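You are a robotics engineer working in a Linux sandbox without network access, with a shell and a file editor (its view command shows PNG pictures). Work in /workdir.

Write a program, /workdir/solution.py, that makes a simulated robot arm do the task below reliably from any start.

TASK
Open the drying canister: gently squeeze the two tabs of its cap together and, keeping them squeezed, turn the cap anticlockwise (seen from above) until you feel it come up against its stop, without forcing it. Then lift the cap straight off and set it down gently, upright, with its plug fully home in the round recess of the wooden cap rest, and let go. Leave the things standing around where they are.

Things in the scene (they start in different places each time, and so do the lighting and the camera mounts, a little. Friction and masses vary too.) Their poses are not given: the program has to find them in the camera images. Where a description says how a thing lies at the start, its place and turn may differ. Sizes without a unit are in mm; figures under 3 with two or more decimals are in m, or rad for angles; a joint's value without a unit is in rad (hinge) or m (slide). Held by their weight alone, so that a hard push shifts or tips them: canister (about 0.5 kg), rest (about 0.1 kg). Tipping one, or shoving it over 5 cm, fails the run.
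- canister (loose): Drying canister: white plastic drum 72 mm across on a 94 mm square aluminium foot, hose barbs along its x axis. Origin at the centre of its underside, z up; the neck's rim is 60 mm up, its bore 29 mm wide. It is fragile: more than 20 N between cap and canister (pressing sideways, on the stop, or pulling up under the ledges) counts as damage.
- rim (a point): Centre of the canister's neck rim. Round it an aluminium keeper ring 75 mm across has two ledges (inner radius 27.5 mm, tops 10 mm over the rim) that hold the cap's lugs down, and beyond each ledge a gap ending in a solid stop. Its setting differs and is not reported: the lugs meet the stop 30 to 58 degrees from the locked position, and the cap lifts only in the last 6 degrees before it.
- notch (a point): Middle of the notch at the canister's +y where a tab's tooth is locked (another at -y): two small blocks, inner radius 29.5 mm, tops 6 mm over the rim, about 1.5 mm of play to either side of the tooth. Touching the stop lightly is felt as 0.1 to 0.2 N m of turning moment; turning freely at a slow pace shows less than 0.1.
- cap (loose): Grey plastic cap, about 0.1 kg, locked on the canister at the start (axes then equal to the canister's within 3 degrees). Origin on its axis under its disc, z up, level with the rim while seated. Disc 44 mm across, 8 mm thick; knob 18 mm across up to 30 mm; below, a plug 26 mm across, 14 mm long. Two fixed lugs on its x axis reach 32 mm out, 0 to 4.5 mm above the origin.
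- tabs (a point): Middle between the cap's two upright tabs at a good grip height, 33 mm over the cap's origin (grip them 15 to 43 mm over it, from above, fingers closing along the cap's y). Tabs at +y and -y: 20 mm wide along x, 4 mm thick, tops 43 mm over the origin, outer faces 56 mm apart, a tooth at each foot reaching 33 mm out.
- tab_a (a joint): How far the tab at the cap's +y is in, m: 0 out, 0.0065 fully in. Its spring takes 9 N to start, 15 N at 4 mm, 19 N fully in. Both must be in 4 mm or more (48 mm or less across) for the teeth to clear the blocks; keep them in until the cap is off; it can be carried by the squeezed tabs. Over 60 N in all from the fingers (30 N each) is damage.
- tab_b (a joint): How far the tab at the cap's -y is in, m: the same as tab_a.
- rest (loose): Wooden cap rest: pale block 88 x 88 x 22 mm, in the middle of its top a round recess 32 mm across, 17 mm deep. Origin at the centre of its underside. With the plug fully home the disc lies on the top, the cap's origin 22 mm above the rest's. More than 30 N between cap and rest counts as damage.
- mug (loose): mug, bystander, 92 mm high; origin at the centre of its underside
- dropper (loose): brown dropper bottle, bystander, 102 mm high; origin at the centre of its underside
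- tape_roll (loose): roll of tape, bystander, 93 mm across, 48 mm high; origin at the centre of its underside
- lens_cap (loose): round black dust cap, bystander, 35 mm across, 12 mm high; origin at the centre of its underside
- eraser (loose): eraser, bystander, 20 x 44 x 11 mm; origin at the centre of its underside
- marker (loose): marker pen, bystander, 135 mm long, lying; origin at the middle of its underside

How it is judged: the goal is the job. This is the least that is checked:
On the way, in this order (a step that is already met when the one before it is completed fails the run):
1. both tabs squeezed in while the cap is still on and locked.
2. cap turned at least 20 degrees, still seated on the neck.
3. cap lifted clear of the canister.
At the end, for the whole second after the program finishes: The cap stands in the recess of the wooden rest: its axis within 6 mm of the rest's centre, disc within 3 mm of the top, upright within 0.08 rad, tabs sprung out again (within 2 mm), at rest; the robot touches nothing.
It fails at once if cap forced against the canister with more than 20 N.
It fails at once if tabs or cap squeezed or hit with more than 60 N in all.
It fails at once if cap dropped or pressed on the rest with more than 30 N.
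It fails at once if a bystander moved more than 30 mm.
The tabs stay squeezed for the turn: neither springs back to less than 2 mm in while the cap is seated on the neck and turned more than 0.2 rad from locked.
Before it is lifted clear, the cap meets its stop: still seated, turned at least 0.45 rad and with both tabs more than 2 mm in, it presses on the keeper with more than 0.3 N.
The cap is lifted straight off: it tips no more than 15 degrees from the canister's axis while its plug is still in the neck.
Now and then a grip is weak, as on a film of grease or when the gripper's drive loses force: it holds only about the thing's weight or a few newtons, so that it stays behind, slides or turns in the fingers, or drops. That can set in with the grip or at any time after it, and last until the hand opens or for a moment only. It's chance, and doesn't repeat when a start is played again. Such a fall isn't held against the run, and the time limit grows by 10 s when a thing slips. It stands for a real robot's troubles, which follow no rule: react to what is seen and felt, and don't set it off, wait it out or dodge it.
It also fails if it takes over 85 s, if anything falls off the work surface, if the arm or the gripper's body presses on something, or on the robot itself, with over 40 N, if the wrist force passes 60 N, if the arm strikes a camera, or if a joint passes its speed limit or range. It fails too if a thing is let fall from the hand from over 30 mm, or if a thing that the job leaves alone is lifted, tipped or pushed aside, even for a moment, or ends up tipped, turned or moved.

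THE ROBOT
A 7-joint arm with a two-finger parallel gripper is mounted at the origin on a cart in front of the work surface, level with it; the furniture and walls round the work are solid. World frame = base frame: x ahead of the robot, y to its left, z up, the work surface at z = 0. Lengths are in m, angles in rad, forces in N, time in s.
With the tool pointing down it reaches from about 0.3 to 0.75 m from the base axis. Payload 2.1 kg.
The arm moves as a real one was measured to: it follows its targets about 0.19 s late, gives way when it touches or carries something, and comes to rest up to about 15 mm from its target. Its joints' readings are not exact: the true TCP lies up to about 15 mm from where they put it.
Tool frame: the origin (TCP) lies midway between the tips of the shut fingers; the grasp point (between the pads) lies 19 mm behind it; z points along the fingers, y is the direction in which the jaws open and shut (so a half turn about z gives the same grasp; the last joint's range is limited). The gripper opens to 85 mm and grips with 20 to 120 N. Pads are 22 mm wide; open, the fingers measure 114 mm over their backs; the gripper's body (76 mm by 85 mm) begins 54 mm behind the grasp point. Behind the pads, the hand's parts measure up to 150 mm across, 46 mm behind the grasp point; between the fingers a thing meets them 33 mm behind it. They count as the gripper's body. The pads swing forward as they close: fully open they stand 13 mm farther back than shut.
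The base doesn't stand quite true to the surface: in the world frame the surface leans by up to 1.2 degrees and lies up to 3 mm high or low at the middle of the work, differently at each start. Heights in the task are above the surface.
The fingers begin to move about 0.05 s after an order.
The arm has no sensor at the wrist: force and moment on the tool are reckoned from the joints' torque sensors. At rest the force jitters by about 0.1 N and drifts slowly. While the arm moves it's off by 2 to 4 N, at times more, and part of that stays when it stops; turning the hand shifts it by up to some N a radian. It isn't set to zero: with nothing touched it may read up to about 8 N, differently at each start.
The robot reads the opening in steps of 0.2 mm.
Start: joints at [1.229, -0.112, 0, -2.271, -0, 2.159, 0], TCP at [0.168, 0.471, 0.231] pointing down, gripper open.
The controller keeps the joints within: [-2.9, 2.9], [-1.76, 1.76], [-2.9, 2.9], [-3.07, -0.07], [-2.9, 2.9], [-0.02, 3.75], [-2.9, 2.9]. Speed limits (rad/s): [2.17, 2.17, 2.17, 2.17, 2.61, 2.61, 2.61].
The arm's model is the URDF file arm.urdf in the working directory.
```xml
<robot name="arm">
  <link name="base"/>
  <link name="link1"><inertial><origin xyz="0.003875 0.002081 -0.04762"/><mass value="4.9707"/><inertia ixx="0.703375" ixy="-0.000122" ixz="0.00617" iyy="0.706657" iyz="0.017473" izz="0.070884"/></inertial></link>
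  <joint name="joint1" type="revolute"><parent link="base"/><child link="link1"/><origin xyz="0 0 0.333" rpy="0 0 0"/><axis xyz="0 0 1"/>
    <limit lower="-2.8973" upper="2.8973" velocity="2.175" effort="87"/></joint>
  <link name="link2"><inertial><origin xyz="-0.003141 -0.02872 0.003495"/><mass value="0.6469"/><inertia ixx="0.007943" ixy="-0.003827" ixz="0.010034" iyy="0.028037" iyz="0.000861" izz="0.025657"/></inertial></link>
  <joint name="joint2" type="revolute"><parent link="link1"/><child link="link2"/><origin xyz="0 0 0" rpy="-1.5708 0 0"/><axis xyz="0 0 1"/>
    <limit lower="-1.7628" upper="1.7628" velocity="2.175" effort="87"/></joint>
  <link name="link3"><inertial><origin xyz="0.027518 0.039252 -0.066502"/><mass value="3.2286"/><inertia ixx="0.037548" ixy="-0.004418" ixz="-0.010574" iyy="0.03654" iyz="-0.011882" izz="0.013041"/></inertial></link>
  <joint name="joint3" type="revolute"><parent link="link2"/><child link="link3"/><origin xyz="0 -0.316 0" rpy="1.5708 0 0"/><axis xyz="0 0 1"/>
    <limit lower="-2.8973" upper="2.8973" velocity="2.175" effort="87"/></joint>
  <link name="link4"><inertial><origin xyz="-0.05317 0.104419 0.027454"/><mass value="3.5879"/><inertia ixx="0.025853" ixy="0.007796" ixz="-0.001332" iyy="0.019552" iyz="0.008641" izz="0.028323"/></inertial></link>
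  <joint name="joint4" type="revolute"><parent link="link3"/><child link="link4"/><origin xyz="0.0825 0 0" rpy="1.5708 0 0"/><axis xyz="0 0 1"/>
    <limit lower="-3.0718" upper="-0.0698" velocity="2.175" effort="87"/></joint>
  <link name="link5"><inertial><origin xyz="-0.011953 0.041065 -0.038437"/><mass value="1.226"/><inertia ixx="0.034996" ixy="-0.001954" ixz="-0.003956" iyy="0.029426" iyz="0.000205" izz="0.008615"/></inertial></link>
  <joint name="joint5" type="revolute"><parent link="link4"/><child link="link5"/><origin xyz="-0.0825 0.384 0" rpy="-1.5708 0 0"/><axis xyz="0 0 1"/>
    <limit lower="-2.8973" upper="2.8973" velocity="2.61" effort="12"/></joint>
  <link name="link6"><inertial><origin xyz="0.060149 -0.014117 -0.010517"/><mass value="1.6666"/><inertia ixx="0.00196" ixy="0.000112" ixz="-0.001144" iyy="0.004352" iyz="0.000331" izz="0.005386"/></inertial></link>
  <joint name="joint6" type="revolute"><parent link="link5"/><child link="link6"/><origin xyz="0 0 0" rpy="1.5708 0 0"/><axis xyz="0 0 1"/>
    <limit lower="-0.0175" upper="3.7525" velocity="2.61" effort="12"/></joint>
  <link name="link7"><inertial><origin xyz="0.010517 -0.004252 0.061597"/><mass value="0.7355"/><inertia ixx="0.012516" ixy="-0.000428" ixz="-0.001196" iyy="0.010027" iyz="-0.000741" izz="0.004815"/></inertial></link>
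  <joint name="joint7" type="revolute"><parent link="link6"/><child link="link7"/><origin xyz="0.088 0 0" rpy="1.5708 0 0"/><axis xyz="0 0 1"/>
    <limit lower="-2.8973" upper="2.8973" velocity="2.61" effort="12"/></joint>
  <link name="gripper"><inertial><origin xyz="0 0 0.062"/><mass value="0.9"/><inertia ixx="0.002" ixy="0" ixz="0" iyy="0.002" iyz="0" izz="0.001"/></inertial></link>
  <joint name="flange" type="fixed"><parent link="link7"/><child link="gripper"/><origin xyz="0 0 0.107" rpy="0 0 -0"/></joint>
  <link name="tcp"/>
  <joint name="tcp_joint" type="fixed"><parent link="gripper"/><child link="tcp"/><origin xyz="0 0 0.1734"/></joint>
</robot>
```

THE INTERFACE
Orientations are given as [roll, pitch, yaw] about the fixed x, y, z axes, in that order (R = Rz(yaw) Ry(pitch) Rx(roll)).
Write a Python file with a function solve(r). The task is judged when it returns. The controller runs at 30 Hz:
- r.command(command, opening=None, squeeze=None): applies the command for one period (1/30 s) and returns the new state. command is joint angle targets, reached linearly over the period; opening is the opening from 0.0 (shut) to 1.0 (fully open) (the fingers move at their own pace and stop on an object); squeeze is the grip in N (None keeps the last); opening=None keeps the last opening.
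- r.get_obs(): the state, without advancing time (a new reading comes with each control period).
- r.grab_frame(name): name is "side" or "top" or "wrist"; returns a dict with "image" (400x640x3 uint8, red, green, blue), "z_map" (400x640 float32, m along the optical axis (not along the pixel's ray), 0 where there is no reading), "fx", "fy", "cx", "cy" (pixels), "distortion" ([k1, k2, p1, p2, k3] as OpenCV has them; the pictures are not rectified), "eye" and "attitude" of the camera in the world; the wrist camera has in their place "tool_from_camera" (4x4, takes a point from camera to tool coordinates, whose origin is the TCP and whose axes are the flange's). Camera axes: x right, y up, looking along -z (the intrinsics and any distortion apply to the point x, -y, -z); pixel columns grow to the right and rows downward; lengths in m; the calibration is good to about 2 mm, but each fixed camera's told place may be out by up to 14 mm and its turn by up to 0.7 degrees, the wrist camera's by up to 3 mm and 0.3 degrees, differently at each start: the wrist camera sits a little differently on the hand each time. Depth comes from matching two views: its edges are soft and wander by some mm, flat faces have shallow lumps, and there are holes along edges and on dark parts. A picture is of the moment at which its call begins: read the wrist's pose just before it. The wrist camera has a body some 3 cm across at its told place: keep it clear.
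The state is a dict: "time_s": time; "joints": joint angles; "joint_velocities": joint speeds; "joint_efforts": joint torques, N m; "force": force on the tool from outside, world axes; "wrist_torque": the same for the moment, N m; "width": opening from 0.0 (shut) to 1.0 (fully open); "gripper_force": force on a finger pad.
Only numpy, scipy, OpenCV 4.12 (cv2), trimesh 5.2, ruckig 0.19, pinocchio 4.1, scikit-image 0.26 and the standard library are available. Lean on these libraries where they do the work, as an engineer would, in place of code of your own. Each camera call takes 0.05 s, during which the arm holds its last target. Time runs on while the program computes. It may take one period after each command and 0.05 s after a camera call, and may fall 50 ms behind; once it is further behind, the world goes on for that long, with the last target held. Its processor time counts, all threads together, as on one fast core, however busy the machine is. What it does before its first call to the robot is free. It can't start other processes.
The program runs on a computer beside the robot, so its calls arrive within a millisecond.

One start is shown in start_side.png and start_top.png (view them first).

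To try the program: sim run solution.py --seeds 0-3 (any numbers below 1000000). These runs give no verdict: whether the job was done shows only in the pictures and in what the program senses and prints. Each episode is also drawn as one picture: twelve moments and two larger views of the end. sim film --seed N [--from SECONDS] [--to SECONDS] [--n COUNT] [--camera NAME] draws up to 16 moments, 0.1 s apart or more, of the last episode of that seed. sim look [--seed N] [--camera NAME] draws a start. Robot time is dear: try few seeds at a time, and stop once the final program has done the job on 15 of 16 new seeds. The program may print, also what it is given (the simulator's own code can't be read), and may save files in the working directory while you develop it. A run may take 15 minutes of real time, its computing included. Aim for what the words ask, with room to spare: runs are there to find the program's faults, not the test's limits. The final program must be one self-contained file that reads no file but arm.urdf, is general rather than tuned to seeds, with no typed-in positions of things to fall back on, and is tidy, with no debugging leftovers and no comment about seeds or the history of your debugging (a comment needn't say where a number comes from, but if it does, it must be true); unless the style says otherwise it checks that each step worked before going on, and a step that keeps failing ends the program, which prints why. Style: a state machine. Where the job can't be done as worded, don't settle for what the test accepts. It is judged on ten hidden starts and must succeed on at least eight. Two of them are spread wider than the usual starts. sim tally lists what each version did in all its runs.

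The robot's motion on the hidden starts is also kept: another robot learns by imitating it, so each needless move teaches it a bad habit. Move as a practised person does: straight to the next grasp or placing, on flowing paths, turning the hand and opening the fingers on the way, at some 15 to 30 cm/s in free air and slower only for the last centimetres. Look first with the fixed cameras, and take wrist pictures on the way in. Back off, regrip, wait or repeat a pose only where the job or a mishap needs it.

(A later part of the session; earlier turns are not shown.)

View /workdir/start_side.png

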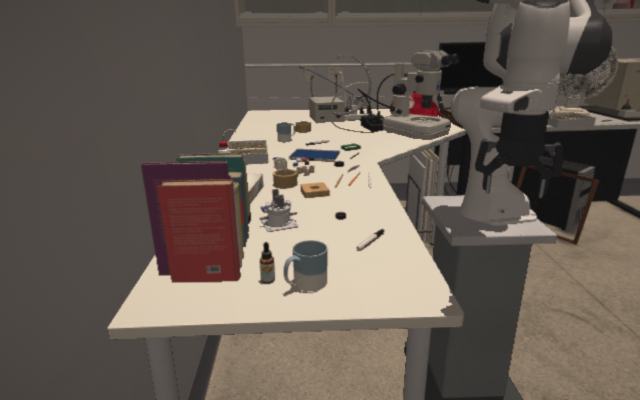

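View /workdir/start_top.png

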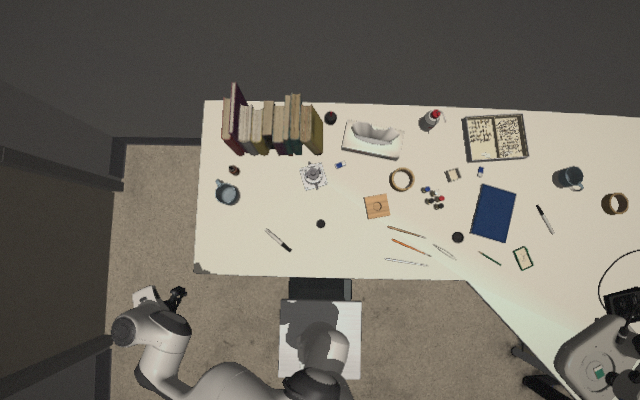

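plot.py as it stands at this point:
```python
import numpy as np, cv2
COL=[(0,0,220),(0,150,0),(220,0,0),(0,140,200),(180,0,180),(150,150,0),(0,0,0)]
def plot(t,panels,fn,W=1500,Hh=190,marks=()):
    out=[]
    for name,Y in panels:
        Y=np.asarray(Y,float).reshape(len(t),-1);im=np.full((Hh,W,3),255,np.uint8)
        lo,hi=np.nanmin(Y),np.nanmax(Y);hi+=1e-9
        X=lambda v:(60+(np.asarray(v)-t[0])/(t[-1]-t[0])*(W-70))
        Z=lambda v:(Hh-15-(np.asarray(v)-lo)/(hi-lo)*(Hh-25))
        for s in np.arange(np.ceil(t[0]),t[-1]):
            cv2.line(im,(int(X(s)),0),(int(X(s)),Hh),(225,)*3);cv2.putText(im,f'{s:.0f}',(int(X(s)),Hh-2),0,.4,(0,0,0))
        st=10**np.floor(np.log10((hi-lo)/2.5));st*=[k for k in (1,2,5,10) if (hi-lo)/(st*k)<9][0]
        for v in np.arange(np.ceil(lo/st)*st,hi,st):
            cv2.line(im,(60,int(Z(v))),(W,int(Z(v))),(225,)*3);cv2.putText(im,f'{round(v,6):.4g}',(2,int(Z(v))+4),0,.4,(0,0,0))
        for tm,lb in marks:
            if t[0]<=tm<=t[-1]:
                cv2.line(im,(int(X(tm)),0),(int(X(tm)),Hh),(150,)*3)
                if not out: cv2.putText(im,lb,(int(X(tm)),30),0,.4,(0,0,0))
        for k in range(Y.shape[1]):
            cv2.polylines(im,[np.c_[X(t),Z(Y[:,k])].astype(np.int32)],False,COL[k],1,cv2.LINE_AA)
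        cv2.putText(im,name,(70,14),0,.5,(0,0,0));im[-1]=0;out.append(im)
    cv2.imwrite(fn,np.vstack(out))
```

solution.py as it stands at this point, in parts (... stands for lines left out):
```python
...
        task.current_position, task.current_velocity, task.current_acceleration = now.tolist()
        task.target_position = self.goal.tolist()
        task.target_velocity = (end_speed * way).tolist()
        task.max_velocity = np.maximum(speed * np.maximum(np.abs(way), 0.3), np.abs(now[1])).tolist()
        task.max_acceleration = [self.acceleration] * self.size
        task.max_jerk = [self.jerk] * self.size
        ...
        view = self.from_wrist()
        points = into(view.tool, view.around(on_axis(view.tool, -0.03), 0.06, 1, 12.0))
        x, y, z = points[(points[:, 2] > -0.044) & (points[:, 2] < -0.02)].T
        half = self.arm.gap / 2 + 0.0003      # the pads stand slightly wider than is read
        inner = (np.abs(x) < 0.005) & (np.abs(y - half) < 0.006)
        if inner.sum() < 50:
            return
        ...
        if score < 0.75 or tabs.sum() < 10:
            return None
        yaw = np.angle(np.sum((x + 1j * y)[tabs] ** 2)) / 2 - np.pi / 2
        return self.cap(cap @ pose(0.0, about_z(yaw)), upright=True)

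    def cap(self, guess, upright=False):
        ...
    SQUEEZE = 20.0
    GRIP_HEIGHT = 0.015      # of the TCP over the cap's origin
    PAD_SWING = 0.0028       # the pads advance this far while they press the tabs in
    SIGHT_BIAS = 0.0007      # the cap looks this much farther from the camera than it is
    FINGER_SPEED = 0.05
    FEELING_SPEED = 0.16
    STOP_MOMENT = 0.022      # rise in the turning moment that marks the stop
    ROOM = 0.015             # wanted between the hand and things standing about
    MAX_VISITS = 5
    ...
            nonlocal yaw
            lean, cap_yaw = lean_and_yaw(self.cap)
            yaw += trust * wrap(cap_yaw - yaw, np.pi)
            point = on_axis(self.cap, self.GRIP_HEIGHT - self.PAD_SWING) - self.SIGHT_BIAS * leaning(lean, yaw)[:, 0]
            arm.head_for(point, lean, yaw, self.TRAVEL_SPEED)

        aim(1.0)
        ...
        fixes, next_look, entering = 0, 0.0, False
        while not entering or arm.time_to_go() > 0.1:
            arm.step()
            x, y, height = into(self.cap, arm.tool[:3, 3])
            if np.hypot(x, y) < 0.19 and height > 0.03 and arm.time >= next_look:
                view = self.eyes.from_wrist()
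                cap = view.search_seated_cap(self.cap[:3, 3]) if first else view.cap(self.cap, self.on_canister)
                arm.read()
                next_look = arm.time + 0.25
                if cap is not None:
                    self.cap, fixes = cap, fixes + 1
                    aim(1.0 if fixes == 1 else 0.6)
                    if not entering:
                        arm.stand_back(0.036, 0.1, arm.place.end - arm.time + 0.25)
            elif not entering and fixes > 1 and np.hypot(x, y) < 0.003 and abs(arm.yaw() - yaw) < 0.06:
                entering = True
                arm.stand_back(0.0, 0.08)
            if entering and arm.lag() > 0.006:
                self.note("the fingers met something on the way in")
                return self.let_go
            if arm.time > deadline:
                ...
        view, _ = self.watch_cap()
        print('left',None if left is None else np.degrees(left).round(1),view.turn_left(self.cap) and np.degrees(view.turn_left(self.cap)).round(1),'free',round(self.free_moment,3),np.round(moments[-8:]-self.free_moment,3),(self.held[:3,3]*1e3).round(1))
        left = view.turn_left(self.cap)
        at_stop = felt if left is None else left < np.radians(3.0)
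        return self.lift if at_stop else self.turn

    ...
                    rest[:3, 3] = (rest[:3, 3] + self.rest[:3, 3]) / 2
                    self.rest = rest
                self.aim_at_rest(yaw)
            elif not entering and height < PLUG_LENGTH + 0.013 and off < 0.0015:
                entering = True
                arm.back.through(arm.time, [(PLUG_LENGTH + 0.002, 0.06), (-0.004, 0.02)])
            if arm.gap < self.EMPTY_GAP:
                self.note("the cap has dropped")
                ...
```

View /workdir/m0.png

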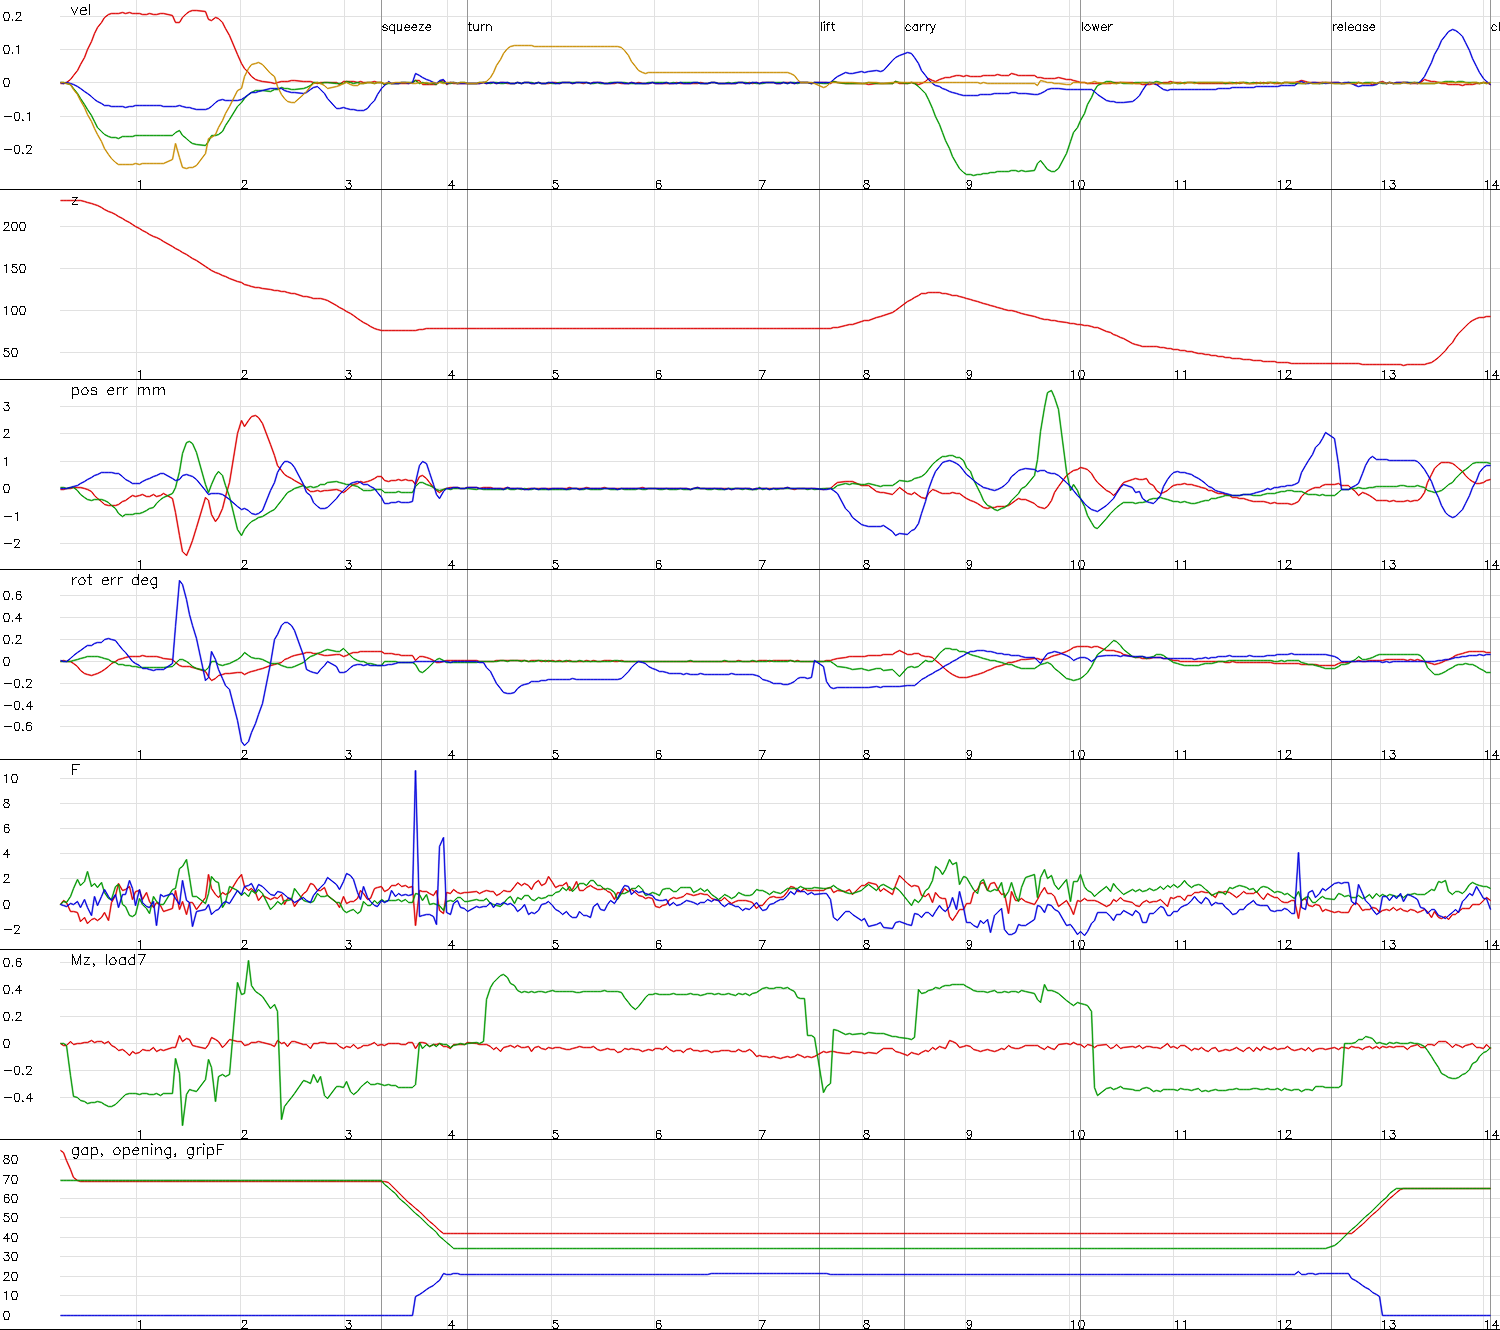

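```bash
cd /workdir; cat > t10.py <<'E'
from solution import *
import pickle,sys,glob,time
from plot import plot
np.set_printoptions(suppress=True,linewidth=220,precision=1)
class R:
    def get_obs(s):return s.o
    def grab_frame(s,n):return s.f
r=R()
for p in sorted(glob.glob('data/run_*'))[-12:]:
    d=pickle.load(open(p,'rb'));m=dict((n,t) for t,n in d['marks'][::-1])
    _,r.o,r.f=d['fr'][0];e=Eyes(Arm(r));e.mount_shift=d['shift'];pl=Survey(e.from_above());c=pl.cap;o=[f'top {np.degrees(yaw_of(c)):.0f}']
    for _,r.o,r.f in d['fr'][2:]:
        if r.o['time_s']>m['squeeze']:break
        v=e.from_wrist();a=v.search_seated_cap(c[:3,3])
        o.append(f"{r.o['time_s']:.1f}:"+('-' if a is None else f'{np.degrees(wrap(yaw_of(a),np.pi)):.0f}({np.degrees(yaw_of(v.tool)):.0f}) {np.linalg.norm((a-c)[:2,3])*1e3:.0f}mm'))
        if a is not None:c=a
    print(p[9:16],*o,sep=' | ')
for v0 in (.02,.021,.025):
  g=Glide([v0],.7,5.);g.through(0,[(.016,.06),(-.004,.02)]);print([round(p.duration,2) for _,p in g.legs],np.array([g.at(t)[1,0] for t in np.arange(0,2,.1)])*1e3)
E
python t10.py
```

```text
23214.8 | top 12 | 1.8:21(26) 25mm | 2.1:20(17) 7mm | 2.5:21(19) 2mm | 2.8:20(21) 2mm | 3.1:20(21) 0mm
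23216.2 | top -14 | 1.3:-14(23) 8mm | 1.6:-8(1) 3mm | 1.9:-15(-13) 2mm | 2.2:-16(-12) 1mm | 2.5:-16(-13) 1mm | 2.8:-16(-15) 0mm
23222.4 | top -28 | 1.6:- | 1.9:-32(-19) 22mm | 2.2:-32(-29) 2mm | 2.5:-32(-32) 1mm | 2.8:-32(-32) 0mm
23240.6 | top -24 | 1.6:- | 1.9:- | 2.2:-27(-24) 28mm | 2.5:-27(-25) 1mm | 2.9:-26(-26) 0mm | 3.2:-26(-26) 0mm
23244.5 | top -9 | 2.0:- | 2.3:-6(-7) 8mm | 2.7:-6(-8) 1mm | 3.0:-6(-6) 1mm | 3.3:-6(-6) 1mm
23248.6 | top 10 | 1.5:12(28) 16mm | 1.8:- | 2.1:12(13) 4mm | 2.4:11(12) 0mm | 2.8:12(12) 1mm
23251.5 | top -1 | 1.8:- | 2.1:11(2) 22mm | 2.5:-2(1) 9mm | 2.8:-1(10) 1mm | 3.1:-2(7) 0mm | 3.4:-1(-1) 0mm
23265.3 | top -16 | 1.7:- | 2.0:-12(-13) 12mm | 2.3:-12(-15) 2mm | 2.6:-13(-12) 0mm | 3.0:-12(-12) 1mm
23267.6 | top -22 | 1.1:- | 1.5:-15(8) 29mm | 1.8:-14(-13) 1mm | 2.1:-13(-19) 1mm | 2.4:-14(-14) 0mm | 2.7:-14(-13) 0mm
23271.7 | top -4 | 1.8:- | 2.2:-3(-1) 31mm | 2.5:-3(-4) 2mm | 2.8:-3(-3) 1mm | 3.1:-3(-3) 0mm
23275.6 | top 14 | 1.9:9(26) 17mm | 2.2:7(17) 3mm | 2.6:8(9) 2mm | 2.9:8(8) 1mm | 3.2:8(8) 0mm
23343.3 | top 15 | 1.8:- | 2.2:15(18) 20mm | 2.5:11(15) 10mm | 2.8:10(14) 1mm | 3.1:10(12) 0mm
[0.23, 2.0] [  0.  -21.8 -22.1 -19.3 -18.3 -17.3 -16.3 -15.3 -14.3 -13.3 -12.3 -11.3 -10.3  -9.3  -8.3  -7.3  -6.3  -5.3  -4.3  -3.3]
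[0.26, 1.06] [  0.  -22.9 -27.4 -20.  -20.  -20.  -20.  -20.  -20.  -20.  -20.  -20.  -19.8  -0.9   0.    0.    0.    0.    0.    0. ]
[0.33, 1.06] [  0.  -24.9 -45.2 -22.8 -20.  -20.  -20.  -20.  -20.  -20.  -20.  -20.  -20.  -17.8   0.    0.    0.    0.    0.    0. ]
```

```bash
cd /workdir; cat > t11.py <<'E'
from solution import *
import solution as S
import pickle,sys,glob,time
np.set_printoptions(suppress=True,linewidth=220,precision=1)
class R:
    def get_obs(s):return s.o
    def grab_frame(s,n):return s.f
r=R();of=S.fit_shape;last={}
def f(shape,pts,g,free,ch,*a,**k):
    c,h=of(shape,pts,g,free,ch,*a,**k);s=h[h[:,2]>.02,1];last.update(g=g,n=len(h),share=len(h)/max(1,ch(into(c,pts)).sum()),a=(s>.02).sum(),b=(s<-.02).sum(),c=c);return c,h
S.fit_shape=f;ims=[];good=[]
for p in sorted(glob.glob('data/run_*')+glob.glob('old/run_*')):
    try:d=pickle.load(open(p,'rb'))
    except Exception:continue
    m=dict((n,t) for t,n in d['marks'][::-1])
    _,r.o,r.f=d['fr'][0];e=Eyes(Arm(r));e.mount_shift=d['shift'];pl=Survey(e.from_above());c=pl.cap;o=[]
    for _,r.o,r.f in d['fr'][2:]:
        if r.o['time_s']>m['squeeze']:break
        v=e.from_wrist();last.clear();t=time.time();a=v.search_seated_cap(c[:3,3]);o.append((a,dict(last),v,time.time()-t))
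        if a is not None:c=a
    for a,l,v,t in o:
        dist=np.linalg.norm((v.tool-c)[:2,3])*1e3
        if a is None:
            if dist<150:print(p[-11:],'none',round(dist),{k:l[k] for k in l if k in 'n share a b'.split()})
            continue
        ey=np.degrees(wrap(yaw_of(a)-yaw_of(c),np.pi))
        if abs(ey)>2.5:
            print(p[-11:],'BAD',round(dist),round(ey),(a-c)[:2,3]*1e3,'init',(l['g']-c)[:2,3]*1e3,np.degrees(wrap(yaw_of(l['g'])-yaw_of(c),np.pi)).round(),l['n'],round(l['share'],2),l['a'],l['b'])
            z=v.frame['z_map'];ims.append(cv2.applyColorMap(np.clip((z-.1)/.25*255,0,255).astype(np.uint8),cv2.COLORMAP_TURBO))
        else:good.append([l['n'],l['share']*100,min(l['a'],l['b']),t*1e3])
print(len(good),np.percentile(good,[0,5,50,100],axis=0))
if ims:cv2.imwrite('m.png',np.hstack(ims[:3]))
E
OMP_NUM_THREADS=1 python t11.py
```

```text
23216.2.pkl BAD 111 8 [0.9 2.6] init [6. 3.] 23.0 643 0.88 0 55
23240.6.pkl none 135 {}
23248.6.pkl none 106 {}
23251.5.pkl BAD 115 12 [7.4 7. ] init [ 8.  11.2] 30.0 431 0.7 0 145
23343.3.pkl BAD 133 5 [-8.6  0.3] init [-3.4 -6.4] 1.0 554 0.66 200 0
22403.1.pkl BAD 189 -11 [2.1 6.2] init [1.  6.2] -15.0 726 0.85 0 94
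22403.1.pkl BAD 110 5 [4.4 5.8] init [4.1 8.2] 15.0 425 0.75 0 148
22406.6.pkl none 132 {}
22448.7.pkl BAD 121 8 [1.1 2.4] init [3.8 2. ] 16.0 952 0.83 0 49
22479.8.pkl BAD 205 -12 [-1.5  5.8] init [0.8 8.4] -11.0 813 0.86 0 42
22479.8.pkl BAD 131 19 [-0.2  3.9] init [4.5 3.8] 23.0 784 0.87 37 0
22492.9.pkl BAD 210 -3 [1.  3.5] init [-0.4  2. ] -1.0 811 0.86 55 136
22504.9.pkl BAD 190 14 [-15.2   6.1] init [-11.7  -1.8] 11.0 582 0.71 0 153
22504.9.pkl BAD 119 4 [1.1 2.2] init [2.8 4.1] 13.0 915 0.83 0 72
22630.3.pkl BAD 113 4 [-14.5   0.6] init [-12.5  -4.7] -26.0 733 0.86 0 67
22633.8.pkl none 135 {'n': 439, 'share': np.float64(0.39161462979482603), 'a': np.int64(0), 'b': np.int64(0)}
22822.1.pkl BAD 104 5 [-7.5 -1.1] init [-4.6 -2. ] 8.0 637 0.67 255 0
22862.8.pkl none 129 {}
22897.9.pkl BAD 117 10 [0.8 3.4] init [4.1 2.6] 16.0 992 0.88 117 0
22903.1.pkl BAD 126 10 [-0.1  2.1] init [ 2.9 -1.1] 8.0 1178 0.86 51 36
178 [[ 641.    78.8    0.    13.7]
 [ 815.1   83.6    0.    15.1]
 [ 973.5   85.8   51.    19.8]
 [1257.    93.9  136.    25.4]]
```

```bash
cd /workdir; python - <<'E'
import re
def rep(a,b):
    global s
    assert a in s,a
    s=s.replace(a,b)
s=open('part1.py').read()
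rep("task.max_velocity = np.maximum(speed * np.maximum(np.abs(way), 0.3), np.abs(now[1])).tolist()","task.max_velocity = np.maximum(speed * np.maximum(np.abs(way), 0.3), 1.01 * np.abs(now[1])).tolist()")
open('part1.py','w').write(s)
s=open('part2.py').read()
rep("half = self.arm.gap / 2 + 0.0003      # the pads stand slightly wider than is read\n","half = self.arm.gap / 2\n")
rep("        return self.cap(cap @ pose(0.0, about_z(yaw)), upright=True)","        cap = self.cap(cap @ pose(0.0, about_z(yaw)), upright=True)\n        return None if cap is None else self.cap(cap, upright=True)")
open('part2.py','w').write(s)
s=open('part3.py').read()
s=re.sub(r"\n +print\('(left|final)'.*","",s)
rep("    SIGHT_BIAS = 0.0007      # the cap looks this much farther from the camera than it is\n","    SIGHT_BIAS = np.array([0.0007, 0.0004, 0.0])     # where a centred cap is seen, in tool axes\n")
rep("point = on_axis(self.cap, self.GRIP_HEIGHT - self.PAD_SWING) - self.SIGHT_BIAS * leaning(lean, yaw)[:, 0]\n            arm.head_for(point, lean, yaw, self.TRAVEL_SPEED)",
    "point = on_axis(self.cap, self.GRIP_HEIGHT - self.PAD_SWING)\n            arm.head_for(point - leaning(lean, yaw) @ Arm.DOWN @ self.SIGHT_BIAS, lean, yaw, self.TRAVEL_SPEED)")
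a=s.index("            x, y, height = into(self.cap, arm.tool");b=s.index("                entering = True\n                arm.stand_back(0.0, 0.08)")
s=s[:a]+'''            x, y, height = into(self.cap, arm.tool[:3, 3])
            off = np.hypot(x, y)
            if off < 0.14 and height > 0.03 and arm.time >= next_look:
                view = self.eyes.from_wrist()
                cap = view.search_seated_cap(self.cap[:3, 3]) if first else view.cap(self.cap, self.on_canister)
                arm.read()
                next_look = arm.time + 0.2
                if cap is not None:
                    # From farther off a finger can hide one tab, which spoils the yaw.
                    close = np.linalg.norm(into(cap, view.tool[:3, 3])[:2]) < 0.08
                    self.cap, fixes = cap, fixes + close
                    aim(0.0 if not close else 1.0 if fixes == 1 else 0.6)
                    if not entering:
                        arm.stand_back(0.036, 0.1, arm.place.end - arm.time + 0.25)
            elif not entering and fixes > 1 and off < 0.0035 and abs(arm.yaw() - yaw) < 0.06:
'''+s[b:]
rep("STOP_MOMENT = 0.022 ","STOP_MOMENT = 0.02  ")
rep("left < np.radians(3.0)","left < np.radians(2.2)")
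rep("[(PLUG_LENGTH + 0.002, 0.06), (-0.004, 0.02)]","[(PLUG_LENGTH + 0.002, 0.06), (0.003, 0.025), (-0.004, 0.013)]")
rep("height < PLUG_LENGTH + 0.013 and","height < PLUG_LENGTH + 0.017 and")
open('part3.py','w').write(s)
E
cat part1.py part2.py part3.py > solution.py; OMP_NUM_THREADS=1 python t11.py; awk 'length>120' solution.py; cat solution.py
```

```text
23240.6.pkl none 135 {}
23248.6.pkl none 106 {}
23251.5.pkl BAD 115 11 [7.1 6.8] init [7.4 7. ] 12.0 871 0.71 0 295
23343.3.pkl BAD 133 14 [-14.  -2.] init [-8.7  0.4] 5.0 666 0.69 182 0
22403.1.pkl BAD 189 -6 [2.2 6.6] init [2.1 6. ] -11.0 712 0.84 0 90
22403.1.pkl BAD 110 3 [3.2 5.5] init [3.  5.5] 3.0 424 0.79 0 144
22406.6.pkl none 132 {}
22448.7.pkl BAD 121 8 [1.1 2.3] init [1.1 2.3] 8.0 956 0.83 0 48
22479.8.pkl BAD 205 -9 [-1.6  5.8] init [-1.4  5.9] -12.0 812 0.86 0 40
22479.8.pkl BAD 131 17 [-0.   4.1] init [-0.   4.1] 18.0 781 0.87 36 0
22504.9.pkl BAD 190 12 [-15.2   6.2] init [-15.2   6.1] 14.0 584 0.71 0 156
22633.8.pkl none 135 {'n': 439, 'share': np.float64(0.39161462979482603), 'a': np.int64(0), 'b': np.int64(0)}
22822.1.pkl BAD 105 7 [-8.8 -1.6] init [-7.5 -1. ] 5.0 638 0.65 247 0
22862.8.pkl none 129 {}
22897.9.pkl BAD 117 9 [0.8 3.4] init [0.8 3.4] 10.0 978 0.87 115 0
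22903.1.pkl BAD 126 12 [-0.   2.3] init [-0.1  2.2] 11.0 1169 0.86 48 37
182 [[ 353.    82.6    0.    17.4]
 [ 778.4   83.4    0.    19.9]
 [ 968.5   85.7   50.    26.1]
 [1168.    93.1  180.    31.9]]
"""Opens the drying canister and stands its cap in the wooden rest.

The top camera finds the canister and the rest roughly; the wrist camera fixes
them on the way in. The job itself is the state machine in class Job.
Units are m, rad, N and s.
"""
from collections import Counter, deque

import cv2
import numpy as np
import pinocchio as pin
from ruckig import InputParameter, Ruckig, Synchronization, Trajectory
from scipy.spatial.transform import Rotation

cv2.setNumThreads(1)

PERIOD = 1 / 30
FULL_OPENING = 0.085
PAD_HALF_WIDTH = 0.011

# The things.
RIM_HEIGHT = 0.060
LEDGE_HEIGHT = 0.070
REST_HEIGHT = 0.022
PLUG_LENGTH = 0.014
TAB_TOP = 0.043
TAB_SPAN = 0.056
CAP_WEIGHT = 1.0


class Failure(Exception):
    """A step of the job cannot be done."""


# ---------------------------------------------------------------- geometry

def pose(position, rotation=None):
    matrix = np.eye(4)
    matrix[:3, 3] = position
    if rotation is not None:
        matrix[:3, :3] = rotation
    return matrix


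def about_z(angle):
    return pin.exp3(np.array([0.0, 0.0, angle]))


def yaw_of(frame):
    return np.arctan2(frame[1, 0], frame[0, 0])


def wrap(angle, period):
    return (angle + period / 2) % period - period / 2


def out_of(frame, points):
    return points @ frame[:3, :3].T + frame[:3, 3]


def into(frame, points):
    return (points - frame[:3, 3]) @ frame[:3, :3]


def lean_and_yaw(rotation):
    """Splits a rotation into a turn about the vertical, then a lean (x, y of a rotation vector)."""
    x, y, z = rotation[:3, 2]
    lean = np.array([-y, x]) / np.sinc(np.arctan2(np.hypot(x, y), z) / np.pi)
    return lean, yaw_of(pin.exp3(np.r_[-lean, 0.0]) @ rotation[:3, :3])


def leaning(lean, yaw):
    return pin.exp3(np.r_[lean, 0.0]) @ about_z(yaw)


def on_axis(frame, height):
    return frame[:3, 3] + height * frame[:3, 2]


# --------------------------------------------------------------------- arm

class Glide:
    """A jerk-limited reference whose goal may be changed while it moves."""

    def __init__(self, value, acceleration, jerk):
        self.size = len(value)
        self.planner = Ruckig(self.size)
        self.acceleration, self.jerk = acceleration, jerk
        self.reset(value)

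    def reset(self, value):
        self.goal = np.array(value, float)
        self.legs, self.end = [], 0.0

    def at(self, time):
        """Value, speed and acceleration."""
        for start, path in self.legs:
            if time < start + path.duration:
                return np.array(path.at_time(max(time - start, 0.0)))
        return np.array([self.goal, np.zeros(self.size), np.zeros(self.size)])

    def add_leg(self, now, goal, speed, duration=0.0, end_speed=0.0):
        self.goal = np.array(goal, float)
        way = (self.goal - now[0]) / max(np.linalg.norm(self.goal - now[0]), 1e-9)
        task = InputParameter(self.size)
        task.current_position, task.current_velocity, task.current_acceleration = now.tolist()
        task.target_position = self.goal.tolist()
        task.target_velocity = (end_speed * way).tolist()
        task.max_velocity = np.maximum(speed * np.maximum(np.abs(way), 0.3), 1.01 * np.abs(now[1])).tolist()
        task.max_acceleration = [self.acceleration] * self.size
        task.max_jerk = [self.jerk] * self.size
        task.synchronization = Synchronization.Phase
        if duration > 0:
            task.minimum_duration = duration
        path = Trajectory(self.size)
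        self.planner.calculate(task, path)
        self.legs.append((self.end, path))
        self.end += path.duration
        return np.array(path.at_time(path.duration))

    def to(self, time, goal, speed, duration=0.0):
        now = self.at(time)
        self.legs, self.end = [], time
        self.add_leg(now, goal, speed, duration)

    def through(self, time, stages):
        """Pass the (goal, speed) stages of a single axis in turn, each slower than the last.
        Returns the time at which the last stage begins."""
        now = self.at(time)
        self.legs, self.end = [], time
        for (goal, speed), (_, next_speed) in zip(stages, [*stages[1:], (None, 0.0)]):
            now = self.add_leg(now, [goal], speed, end_speed=next_speed)
        return self.legs[-1][0]


class Arm:
    """Leads the tool along four glides: the `place` it points at, how far it stands `back`
    from there along its own axis, its `lean` from the vertical and its `turn`.

    The robot is a delayed spring and damper, in joint space and at the flange,
    with dry friction in its joints. The targets sent are shifted by the spring
    stretch that the wanted motion needs. While `firm`, the remaining error is
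    fed back as well; otherwise the arm gives way to what it touches.
    """

    DELAY = 0.065
    JOINT_STIFFNESS = np.diag([40.0, 30, 50, 25, 35, 25, 10])
    JOINT_DAMPING = np.diag([5.4, 7.4, 6, 5.7, 3.8, 2.1, 1.2])
    FLANGE_STIFFNESS = np.diag([400.0] * 3 + [15.0] * 3)
    FLANGE_DAMPING = np.diag([37.0] * 3 + [2.0] * 3)
    FRICTION = np.array([0.70, 1.05, 0.55, 0.77, 0.86, 0.76, 0.35])
    FRICTION_OFFSET = np.array([0.12, 0.09, 0.08, -0.3, 0.0, -0.3, 0.0])
    DRIVEN = [0, 1, 3, 4, 5, 6]      # the third joint is left where it is
    LEANING_JOINT_SPEED = 1.2
    DOWN = np.diag([1.0, -1.0, -1.0])

    def __init__(self, robot):
        self.model = pin.buildModelFromUrdf("arm.urdf")
        self.data = self.model.createData()
        self.tcp_id = self.model.getFrameId("tcp")
        self.flange_id = self.model.getFrameId("gripper")
        self.robot = robot
        self.read()
        self.reference = self.state["joints"].copy()
        lean, yaw = lean_and_yaw(self.tool[:3, :3] @ self.DOWN)
        self.place = Glide(self.tool[:3, 3], 0.7, 4.0)
        self.back = Glide([0.0], 0.7, 5.0)
        self.lean = Glide(lean, 1.5, 10.0)
        self.turn = Glide([yaw], 3.0, 20.0)
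        self.glides = (self.place, self.back, self.lean, self.turn)
        self.planned = deque([(self.time, self.reference)], maxlen=12)
        self.sent = deque([(self.time, self.reference)], maxlen=12)
        self.trim = np.zeros(7)
        self.load = np.zeros(7)
        self.payload = 0.0
        self.firm = True
        self.opening = FULL_OPENING
        self.squeeze = None

    def read(self):
        self.state = self.robot.get_obs()
        self.time = self.state["time_s"]
        self.tool = self.forward(self.state["joints"])
        self.gap = self.state["width"] * FULL_OPENING

    def forward(self, joints):
        pin.framesForwardKinematics(self.model, self.data, joints)
        return self.data.oMf[self.tcp_id].homogeneous.copy()

    def jacobian(self, joints, frame_id):
        return pin.computeFrameJacobian(self.model, self.data, joints, frame_id, pin.LOCAL_WORLD_ALIGNED)

    def joint_motion(self, joints, twist):
        motion = np.zeros(7)
        motion[self.DRIVEN] = np.linalg.solve(self.jacobian(joints, self.tcp_id)[:, self.DRIVEN], twist)
        return motion

    def inverse(self, wanted, joints):
        """One Newton step from `joints` towards the tool pose `wanted`."""
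        tool = self.forward(joints)
        return joints + self.joint_motion(
            joints, np.r_[(wanted - tool)[:3, 3], pin.log3(wanted[:3, :3] @ tool[:3, :3].T)])

    def joint_path(self, point, lean, yaw):
        """The joints at even steps of a glide to this pose."""
        start = np.r_[self.tool[:3, 3], self.lean.at(self.time)[0], self.turn.at(self.time)[0]]
        path = [self.reference]
        for x in np.linspace(start, np.r_[point, lean, yaw], 21)[1:]:
            path.append(self.inverse(pose(x[:3], leaning(x[3:5], x[5]) @ self.DOWN), path[-1]))
        return np.array(path)

    def can_reach(self, point, lean, yaw):
        path = self.joint_path(point, lean, yaw)
        spare = np.minimum(path - self.model.lowerPositionLimit, self.model.upperPositionLimit - path)
        return spare.min() > 0.1 and np.abs(np.diff(path, axis=0)).max() < 0.4

    @staticmethod
    def recall(history, time):
        times, values = zip(*history)
        return np.array([np.interp(time, times, column) for column in np.transpose(values)])

    def wanted(self, time):
        """The tool's planned pose, twist and rate of twist."""
        place, back, lean, turn = (glide.at(time) for glide in self.glides)
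        rotation = leaning(lean[0], turn[0, 0])
        axis = rotation[:, 2]
        linear = place + back * axis
        angular = lean[1:] @ pin.Jexp3(np.r_[lean[0], 0.0])[:2] + turn[1:] * axis
        linear[1:] += back[0] * np.cross(angular, axis)
        return pose(linear[0], rotation @ self.DOWN), *np.hstack([linear[1:], angular])

    def step(self):
        """Run one control period."""
        self.read()
        joints = self.state["joints"]
        wanted, twist, twist_rate = self.wanted(self.time + PERIOD)
        reference = self.reference.copy()
        reference[2] = joints[2]
        for _ in range(3):
            reference = self.inverse(wanted, reference)
        self.reference = reference
        speed = self.joint_motion(reference, twist)
        acceleration = self.joint_motion(reference, twist_rate)

        flange = self.jacobian(joints, self.flange_id)
        stiffness = self.JOINT_STIFFNESS + flange.T @ self.FLANGE_STIFFNESS @ flange
        damping = self.JOINT_DAMPING + flange.T @ self.FLANGE_DAMPING @ flange
        self.load = (stiffness @ (self.recall(self.sent, self.time - self.DELAY) - joints)
                     - damping @ self.state["joint_velocities"])
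        error = self.recall(self.planned, self.time - self.DELAY) - joints
        error[2] = 0.0
        urge = speed.copy()
        if self.firm:
            urge += 6.0 * error
            self.trim = np.clip(self.trim + 3.0 * PERIOD * stiffness @ error, -self.FRICTION, self.FRICTION)
            self.trim[2] = 0.0
        torque = (pin.crba(self.model, self.data, reference) @ acceleration + damping @ speed
                  + 0.9 * self.FRICTION * np.tanh(urge / 0.008) + self.FRICTION_OFFSET
                  + self.payload * flange[2] + self.trim)
        target = np.clip(reference + np.linalg.solve(stiffness, torque),
                         self.model.lowerPositionLimit + 0.03, self.model.upperPositionLimit - 0.03)
        self.robot.command(target, opening=self.opening / FULL_OPENING, squeeze=self.squeeze)
        self.planned.append((self.time + PERIOD, reference))
        self.sent.extend([(self.time, self.sent[-1][1]), (self.time + PERIOD, target)])
        self.read()

    def wait(self, duration):
        end = self.time + duration
        while self.time < end - 1e-6:
            self.step()

    def time_to_go(self):
        return max(glide.end for glide in self.glides) + self.DELAY - self.time

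    def finish(self):
        self.wait(self.time_to_go())

    def lag(self):
        """How far the tool is behind its plan, along the way it points."""
        planned = self.forward(self.recall(self.planned, self.time - self.DELAY))
        return (planned - self.tool)[:3, 3] @ self.tool[:3, 2]

    def turning_moment(self):
        """The moment that drives the last joint anticlockwise, its own friction included."""
        return -self.load[6]

    def head_for(self, point, lean, yaw, speed):
        """Glide straight to `point`, leaning and turning on the way."""
        duration = 0.0
        if np.linalg.norm(lean - self.lean.at(self.time)[0]) > 0.1:
            steps = np.abs(np.diff(self.joint_path(point, lean, yaw), axis=0))
            duration = min(steps.max(), 0.4) * len(steps) / self.LEANING_JOINT_SPEED
        self.turn.to(self.time, [yaw], 1.2, duration)
        self.lean.to(self.time, lean, 0.6)
        self.place.to(self.time, point, speed, max(self.turn.end, self.lean.end) - self.time)
        duration = self.place.end - self.time
        self.lean.to(self.time, lean, 0.6, duration)
        self.turn.to(self.time, [yaw], 1.2, 0.85 * duration)

    def stand_back(self, distance, speed, duration=0.0):
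        self.back.to(self.time, [distance], speed, duration)

    def yaw(self):
        """The tool's measured turn, counted on from the planned one."""
        planned = self.turn.at(self.time)[0, 0]
        return planned + wrap(lean_and_yaw(self.tool[:3, :3] @ self.DOWN)[1] - planned, 2 * np.pi)

    def give_way(self, back=0.0):
        """Take the tool's present pose as the goal and stop correcting errors."""
        self.firm = False
        self.trim[:] = 0.0
        self.turn.reset([self.yaw()])
        self.lean.reset(lean_and_yaw(self.tool[:3, :3] @ self.DOWN)[0])
        self.place.reset(on_axis(self.tool, back))
        self.back.reset([back])


# ------------------------------------------------------------------ shapes
# Signed distances from points, given in a thing's own frame, to its surface.

def prism(outline, z, low, high):
    """An upright prism; `outline` is the signed distance to its cross-section."""
    vertical = np.maximum(low - z, z - high)
    return (np.hypot(np.maximum(outline, 0), np.maximum(vertical, 0))
            + np.minimum(np.maximum(outline, vertical), 0))


def cap_shape(points, span=TAB_SPAN):
    x, y, z = np.abs(points[:, 0]), np.abs(points[:, 1]), points[:, 2]
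    radius = np.hypot(x, y)
    return np.minimum.reduce([
        prism(radius - 0.022, z, 0.0, 0.008),
        prism(radius - 0.009, z, 0.0, 0.030),
        prism(radius - 0.013, z, -PLUG_LENGTH, 0.004),
        prism(np.maximum(x - 0.010, np.abs(y - span / 2 + 0.002) - 0.002), z, 0.0, TAB_TOP),
        prism(np.maximum(x - 0.032, y - 0.004), z, 0.0, 0.0045)])


def rest_shape(points):
    x, y, z = points.T
    block = prism(np.maximum(np.abs(x), np.abs(y)) - 0.044, z, 0.0, REST_HEIGHT)
    return np.maximum(block, -prism(np.hypot(x, y) - 0.016, z, 0.005, 1.0))


# The axes along which a fit may move a thing: x, y, z, then turns about them.
< truncated lines 366-799 >
...MPTY_GAP:
            arm.back.reset(arm.back.at(arm.time)[0])
            arm.stand_back(0.0, 0.025)
            while arm.time_to_go() > 0 and arm.lag() < 0.003:
                arm.step()
        arm.give_way()
        self.cap = start
        self.held = np.linalg.inv(arm.tool) @ start

    def carry_height(self):
        """How far back from its path the hand must stand for the cap to clear all on the way."""
        start = self.arm.place.goal - [0, 0, self.held[2, 3]]
        return max(self.plan.rise_needed(start, on_axis(self.rest, REST_HEIGHT)) + 0.013, 0.04)

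    def carry_yaw(self):
        """The hand's present yaw, or the nearest that keeps it clear of tall things near the rest."""
        arm = self.arm
        path = np.linspace(arm.place.goal, on_axis(self.rest, REST_HEIGHT + self.held[2, 3]), 4)[2:]
        now, rooms = arm.turn.goal[0], {}
        for yaw in now + np.array([0, -0.4, 0.4, -0.8, 0.8, -1.2, 1.2]):
            if abs(yaw - np.arctan2(path[-1, 1], path[-1, 0])) < 2.7:
                rooms[yaw] = self.plan.room(path, np.zeros(2), np.linspace(now, yaw, 4)[2:])
                if rooms[yaw] > self.ROOM:
                    return yaw
        return max(rooms, key=rooms.get)

    def aim_at_rest(self, yaw):
        """Head for the place where the held cap stands home in the rest."""
        lean, _ = lean_and_yaw(self.rest)
        point = on_axis(self.rest, REST_HEIGHT) - leaning(lean, yaw) @ Arm.DOWN @ self.held[:3, 3]
        self.arm.head_for(point, lean, yaw, self.TRAVEL_SPEED)

    def from_home(self):
        """The held cap's distance from the recess's axis, and its height over the rest's top."""
        x, y, z = into(self.rest, out_of(self.arm.tool, self.held[:3, 3]))
        return np.hypot(x, y), z - REST_HEIGHT

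    def go_on_from(self, cap, view):
        """The state that follows when the open hand sees the cap at this pose."""
        self.cap = cap
        rest = view.rest(self.rest)
        if rest is not None:
            self.rest = rest
        x, y, z = into(self.rest, cap[:3, 3])
        tilt = np.arccos(min(cap[:3, 2] @ self.rest[:3, 2], 1.0))
        if np.hypot(x, y) < 0.006 and abs(z - REST_HEIGHT) < 0.003 and tilt < 0.07:
            self.note("done: the cap stands in the rest")
            return None
        if tilt > 1.1:
            raise Failure("the cap lies on its side")
        x, y, z = into(self.seat, cap[:3, 3])
        self.on_canister = np.hypot(x, y) < 0.02 and abs(z) < 0.004 and tilt < 0.1
        if self.on_canister:
            self.seat = pose(cap[:3, 3], self.seat[:3, :3])
            self.cap = pose(cap[:3, 3], leaning(lean_and_yaw(self.seat)[0], yaw_of(cap)))
        return self.approach

    # ---- states

    def survey(self):
        self.plan = Survey(self.eyes.from_above())
        self.eyes.align_mount()
        self.cap = self.plan.cap
        self.arm.give_way(back=0.06)
        return self.approach

    def approach(self):
        """Glide to the cap, correcting the aim from wrist pictures, and enter along its axis."""
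        arm = self.arm
        first = self.seat is None
        if first:
            yaw = self.grip_yaw(0.0, 1.05)
        else:
            yaw = arm.yaw() if self.on_canister else self.grip_yaw(arm.yaw(), 0.0)
        arm.read()
        arm.firm, arm.opening = True, self.OPEN_GAP

        def aim(trust):
            nonlocal yaw
            lean, cap_yaw = lean_and_yaw(self.cap)
            yaw += trust * wrap(cap_yaw - yaw, np.pi)
            point = on_axis(self.cap, self.GRIP_HEIGHT - self.PAD_SWING)
            arm.head_for(point - leaning(lean, yaw) @ Arm.DOWN @ self.SIGHT_BIAS, lean, yaw, self.TRAVEL_SPEED)

        aim(1.0)
        deadline = arm.time + arm.time_to_go() + 4.0
        fixes, next_look, entering = 0, 0.0, False
        while not entering or arm.time_to_go() > 0.1:
            arm.step()
            x, y, height = into(self.cap, arm.tool[:3, 3])
            off = np.hypot(x, y)
            if off < 0.14 and height > 0.03 and arm.time >= next_look:
                view = self.eyes.from_wrist()
                cap = view.search_seated_cap(self.cap[:3, 3]) if first else view.cap(self.cap, self.on_canister)
                arm.read()
                next_look = arm.time + 0.2
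                if cap is not None:
                    # From farther off a finger can hide one tab, which spoils the yaw.
                    close = np.linalg.norm(into(cap, view.tool[:3, 3])[:2]) < 0.08
                    self.cap, fixes = cap, fixes + close
                    aim(0.0 if not close else 1.0 if fixes == 1 else 0.6)
                    if not entering:
                        arm.stand_back(0.036, 0.1, arm.place.end - arm.time + 0.25)
            elif not entering and fixes > 1 and off < 0.0035 and abs(arm.yaw() - yaw) < 0.06:
                entering = True
                arm.stand_back(0.0, 0.08)
            if entering and arm.lag() > 0.006:
                self.note("the fingers met something on the way in")
                return self.let_go
            if arm.time > deadline:
                raise Failure("the wrist camera cannot fix the cap's place")
        if first:
            self.seat, self.locked_yaw = self.cap, yaw
            self.plan.anchor(self.cap)
            self.rest = self.plan.rest
        return self.squeeze

    def squeeze(self):
        arm = self.arm
        arm.squeeze = self.SQUEEZE
        self.move_fingers(self.SHUT_GAP)
        arm.give_way()
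        if not self.squeezed():
            self.note(f"the tabs did not go in (fingers {1000 * arm.gap:.0f} mm apart)")
            return self.let_go
        self.held = pose([0, 0, self.GRIP_HEIGHT], Arm.DOWN)
        return self.turn if self.on_canister else self.lift

    def turn(self):
        """Turn briskly while the stop is seen to be far off, then slowly until it is felt.

        The moment is taken from the last joint's lag, which is much steadier than the
        wrist's reading: the canister turns along under less than 0.1 N m.
        """
        arm = self.arm
        view, _ = self.watch_cap()
        left = view.turn_left(self.cap)
        if left is None:
            earliest, latest = self.locked_yaw + np.radians([25, 63])
        else:
            earliest, latest = arm.yaw() + left + np.radians([-5, 5])
        brisk = [(earliest - 0.11, 0.55)] if arm.yaw() < earliest - 0.16 else []
        slow_from = arm.turn.through(arm.time, [*brisk, (latest, self.FEELING_SPEED)])
        moments, felt = [], False
        while not felt and arm.time_to_go() > 0 and self.squeezed():
            arm.step()
            early = arm.yaw() < earliest
            if early and arm.turning_moment() > self.free_moment + 0.4:
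                self.note("the cap jammed before its stop")
                return self.relock
            if arm.time > slow_from + 0.25:
                moments.append(arm.turning_moment())
            if len(moments) >= 7 and early:
                self.free_moment = np.median(moments[-15:])
            elif len(moments) >= 7:
                felt = np.median(moments[-7:]) > self.free_moment + self.STOP_MOMENT
        if felt:
            self.note(f"stop felt at {np.degrees(arm.yaw() - self.locked_yaw):.0f} degrees")
            # One lug touches first; a little more turn brings the other to its stop too.
            arm.turn.to(arm.time, arm.turn.at(arm.time)[0] + 0.028, self.FEELING_SPEED)
            while arm.time_to_go() > 0 and arm.turning_moment() < self.free_moment + 0.15:
                arm.step()
        arm.give_way()
        if not self.squeezed():
            self.note("the grip gave way while turning")
            return self.hold

        arm.turn.to(arm.time, [arm.yaw() - 0.008], 0.2)
        arm.wait(0.1)
        view, _ = self.watch_cap()
        left = view.turn_left(self.cap)
        at_stop = felt if left is None else left < np.radians(2.2)
        return self.lift if at_stop else self.turn

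    def lift(self):
        """Draw the cap straight up, watching that it comes along and the canister does not."""
        arm = self.arm
        start, grip = self.cap, self.held[2, 3]
        clear = PLUG_LENGTH + LEDGE_HEIGHT - RIM_HEIGHT + 0.004
        arm.give_way()
        arm.payload = CAP_WEIGHT
        height = max(self.carry_height(), clear + 0.008)
        arm.stand_back(height, 0.035)
        rise, free, next_look = 0.0, False, arm.time + 0.15
        while rise < clear:
            arm.step()
            if arm.time >= next_look:
                self.watch_cap()
                next_look = arm.time + 0.09
            slid = self.held[2, 3] - grip
            rise = into(start, out_of(arm.tool, self.held[:3, 3]))[2]
            if -arm.lag() > 0.005 and not free:
                self.note("the cap is caught")
                self.put_back(start)
                return self.turn if self.on_canister and self.squeezed() else self.let_go
            stayed = (slid > 0.004 and rise < 0.006) or slid > 0.012 or arm.time_to_go() < -0.5
            if stayed or arm.gap < self.EMPTY_GAP:
                self.note("the cap slid in the fingers")
                self.put_back(start)
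                return self.relock if self.on_canister and self.squeezed() else self.let_go
            if not free and rise > 0.009:
                free = True
                arm.stand_back(height, 0.09)
        return self.carry

    def hold(self):
        """The tabs are coming out. Keep hold while they are part in; if they are out, grip anew."""
        arm = self.arm
        end = arm.time + 0.5
        while self.SQUEEZED_GAP < arm.gap < TAB_SPAN - 0.004 and arm.time < end:
            arm.step()
        self.cap = arm.tool @ self.held
        return self.turn if self.squeezed() else self.let_go

    def relock(self):
        """Turn the cap back, as its tabs may only be let out in the locked position."""
        arm = self.arm
        arm.give_way()
        arm.turn.to(arm.time, [self.locked_yaw + 0.02], 0.5)
        arm.finish()
        self.cap = pose(self.seat[:3, 3], leaning(lean_and_yaw(self.seat)[0], arm.yaw()))
        return self.let_go

    def let_go(self):
        """Open the hand and draw back far enough to see the cap for a new grip."""
        arm = self.arm
        arm.give_way()
        arm.payload = 0.0
        self.move_fingers(self.OPEN_GAP)
        arm.stand_back(0.04, 0.12)
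        arm.finish()
        return self.check

    def carry(self):
        """Bring the cap over the recess, watching both, and start down as they line up."""
        arm = self.arm
        arm.firm, self.on_canister = True, False
        height, yaw = self.carry_height(), self.carry_yaw()
        if np.linalg.norm(arm.lean.goal) > 0.2:
            arm.place.to(arm.time, arm.place.goal + [0, 0, 0.03], 0.1)
            arm.finish()
        arm.stand_back(height, 0.15)
        while arm.back.at(arm.time)[0, 0] < height - 0.015:
            arm.step()
        self.aim_at_rest(yaw)
        deadline = arm.time + arm.time_to_go() + 4.0
        fixes, misses, next_look = 0, 0, arm.time + 0.3
        while True:
            arm.step()
            off, _ = self.from_home()
            if arm.time >= next_look and off < 0.13:
                view, seen = self.watch_cap()
                misses = 0 if seen else misses + 1
                rest = view.search_rest(self.rest)
                if rest is None and (fixes or off < 0.02):
                    rest = view.rest(self.rest)
                arm.read()
                next_look = arm.time + 0.25
                if rest is not None:
                    self.rest, fixes = rest, fixes + 1
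                    self.aim_at_rest(yaw)
            if arm.gap < self.EMPTY_GAP or misses > 2:
                self.note("the cap has dropped")
                return self.recover
            if fixes > 1 and off < 0.012 and arm.time_to_go() < 0.5:
                return self.lower
            if arm.time > deadline:
                raise Failure("the wrist camera cannot fix the rest's place")

    def lower(self):
        """Lower the plug into the recess until the disc is felt to land."""
        arm = self.arm
        yaw = arm.turn.goal[0]
        arm.stand_back(PLUG_LENGTH + 0.006, 0.06)
        deadline = arm.time + 5.0
        entering, next_look = False, arm.time + 0.15
        while not entering or (arm.time_to_go() > 0 and arm.lag() < 0.002):
            arm.step()
            off, height = self.from_home()
            if not entering and arm.time >= next_look:
                view, _ = self.watch_cap()
                rest = view.rest(self.rest)
                arm.read()
                next_look = arm.time + 0.2
                if rest is not None:
                    rest[:3, 3] = (rest[:3, 3] + self.rest[:3, 3]) / 2
                    self.rest = rest
                self.aim_at_rest(yaw)
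            elif not entering and height < PLUG_LENGTH + 0.017 and off < 0.0015:
                entering = True
                arm.back.through(arm.time, [(PLUG_LENGTH + 0.002, 0.06), (0.003, 0.025), (-0.004, 0.013)])
            if arm.gap < self.EMPTY_GAP:
                self.note("the cap has dropped")
                return self.recover
            if arm.time > deadline:
                raise Failure("the cap cannot be lined up with the recess")
        arm.give_way()
        arm.payload = 0.0
        self.watch_cap()
        _, height = self.from_home()
        if height > 0.008:
            self.note(f"the cap landed {1000 * height:.0f} mm high")
            arm.payload = CAP_WEIGHT
            return self.carry
        return self.release

    def release(self):
        self.move_fingers(self.OPEN_GAP - 0.004)
        self.arm.stand_back(0.055, 0.16)
        self.arm.finish()
        return self.check

    def check(self):
        """Look at the cap that the hand has just let go of."""
        view = self.eyes.from_wrist()
        cap = view.cap(self.cap)
        return self.recover if cap is None else self.go_on_from(cap, view)

    def recover(self):
        """Rise and look round for the fallen cap."""
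        arm = self.arm
        arm.payload, arm.firm = 0.0, True
        lean, _ = lean_and_yaw(self.rest)
        above = arm.wanted(arm.time)[0][:2, 3]
        for height in (0.15, 0.23):
            arm.head_for(np.r_[above, self.rest[2, 3] + height - 0.07], lean, arm.turn.goal[0], 0.2)
            arm.stand_back(0.07, 0.15, arm.place.end - arm.time)
            arm.wait(0.7 * arm.time_to_go())
            arm.opening = self.OPEN_GAP
            arm.finish()
            view = self.eyes.from_wrist()
            cap = view.search_fallen_cap(np.r_[above, self.rest[2, 3] + 0.03], self.seat, self.rest)
            arm.read()
            if cap is not None:
                return self.go_on_from(cap, view)
        raise Failure("the cap cannot be found again")


def solve(r):
    try:
        Job(r).run()
    except Failure as failure:
        print(f"Stopped: {failure}.")
```

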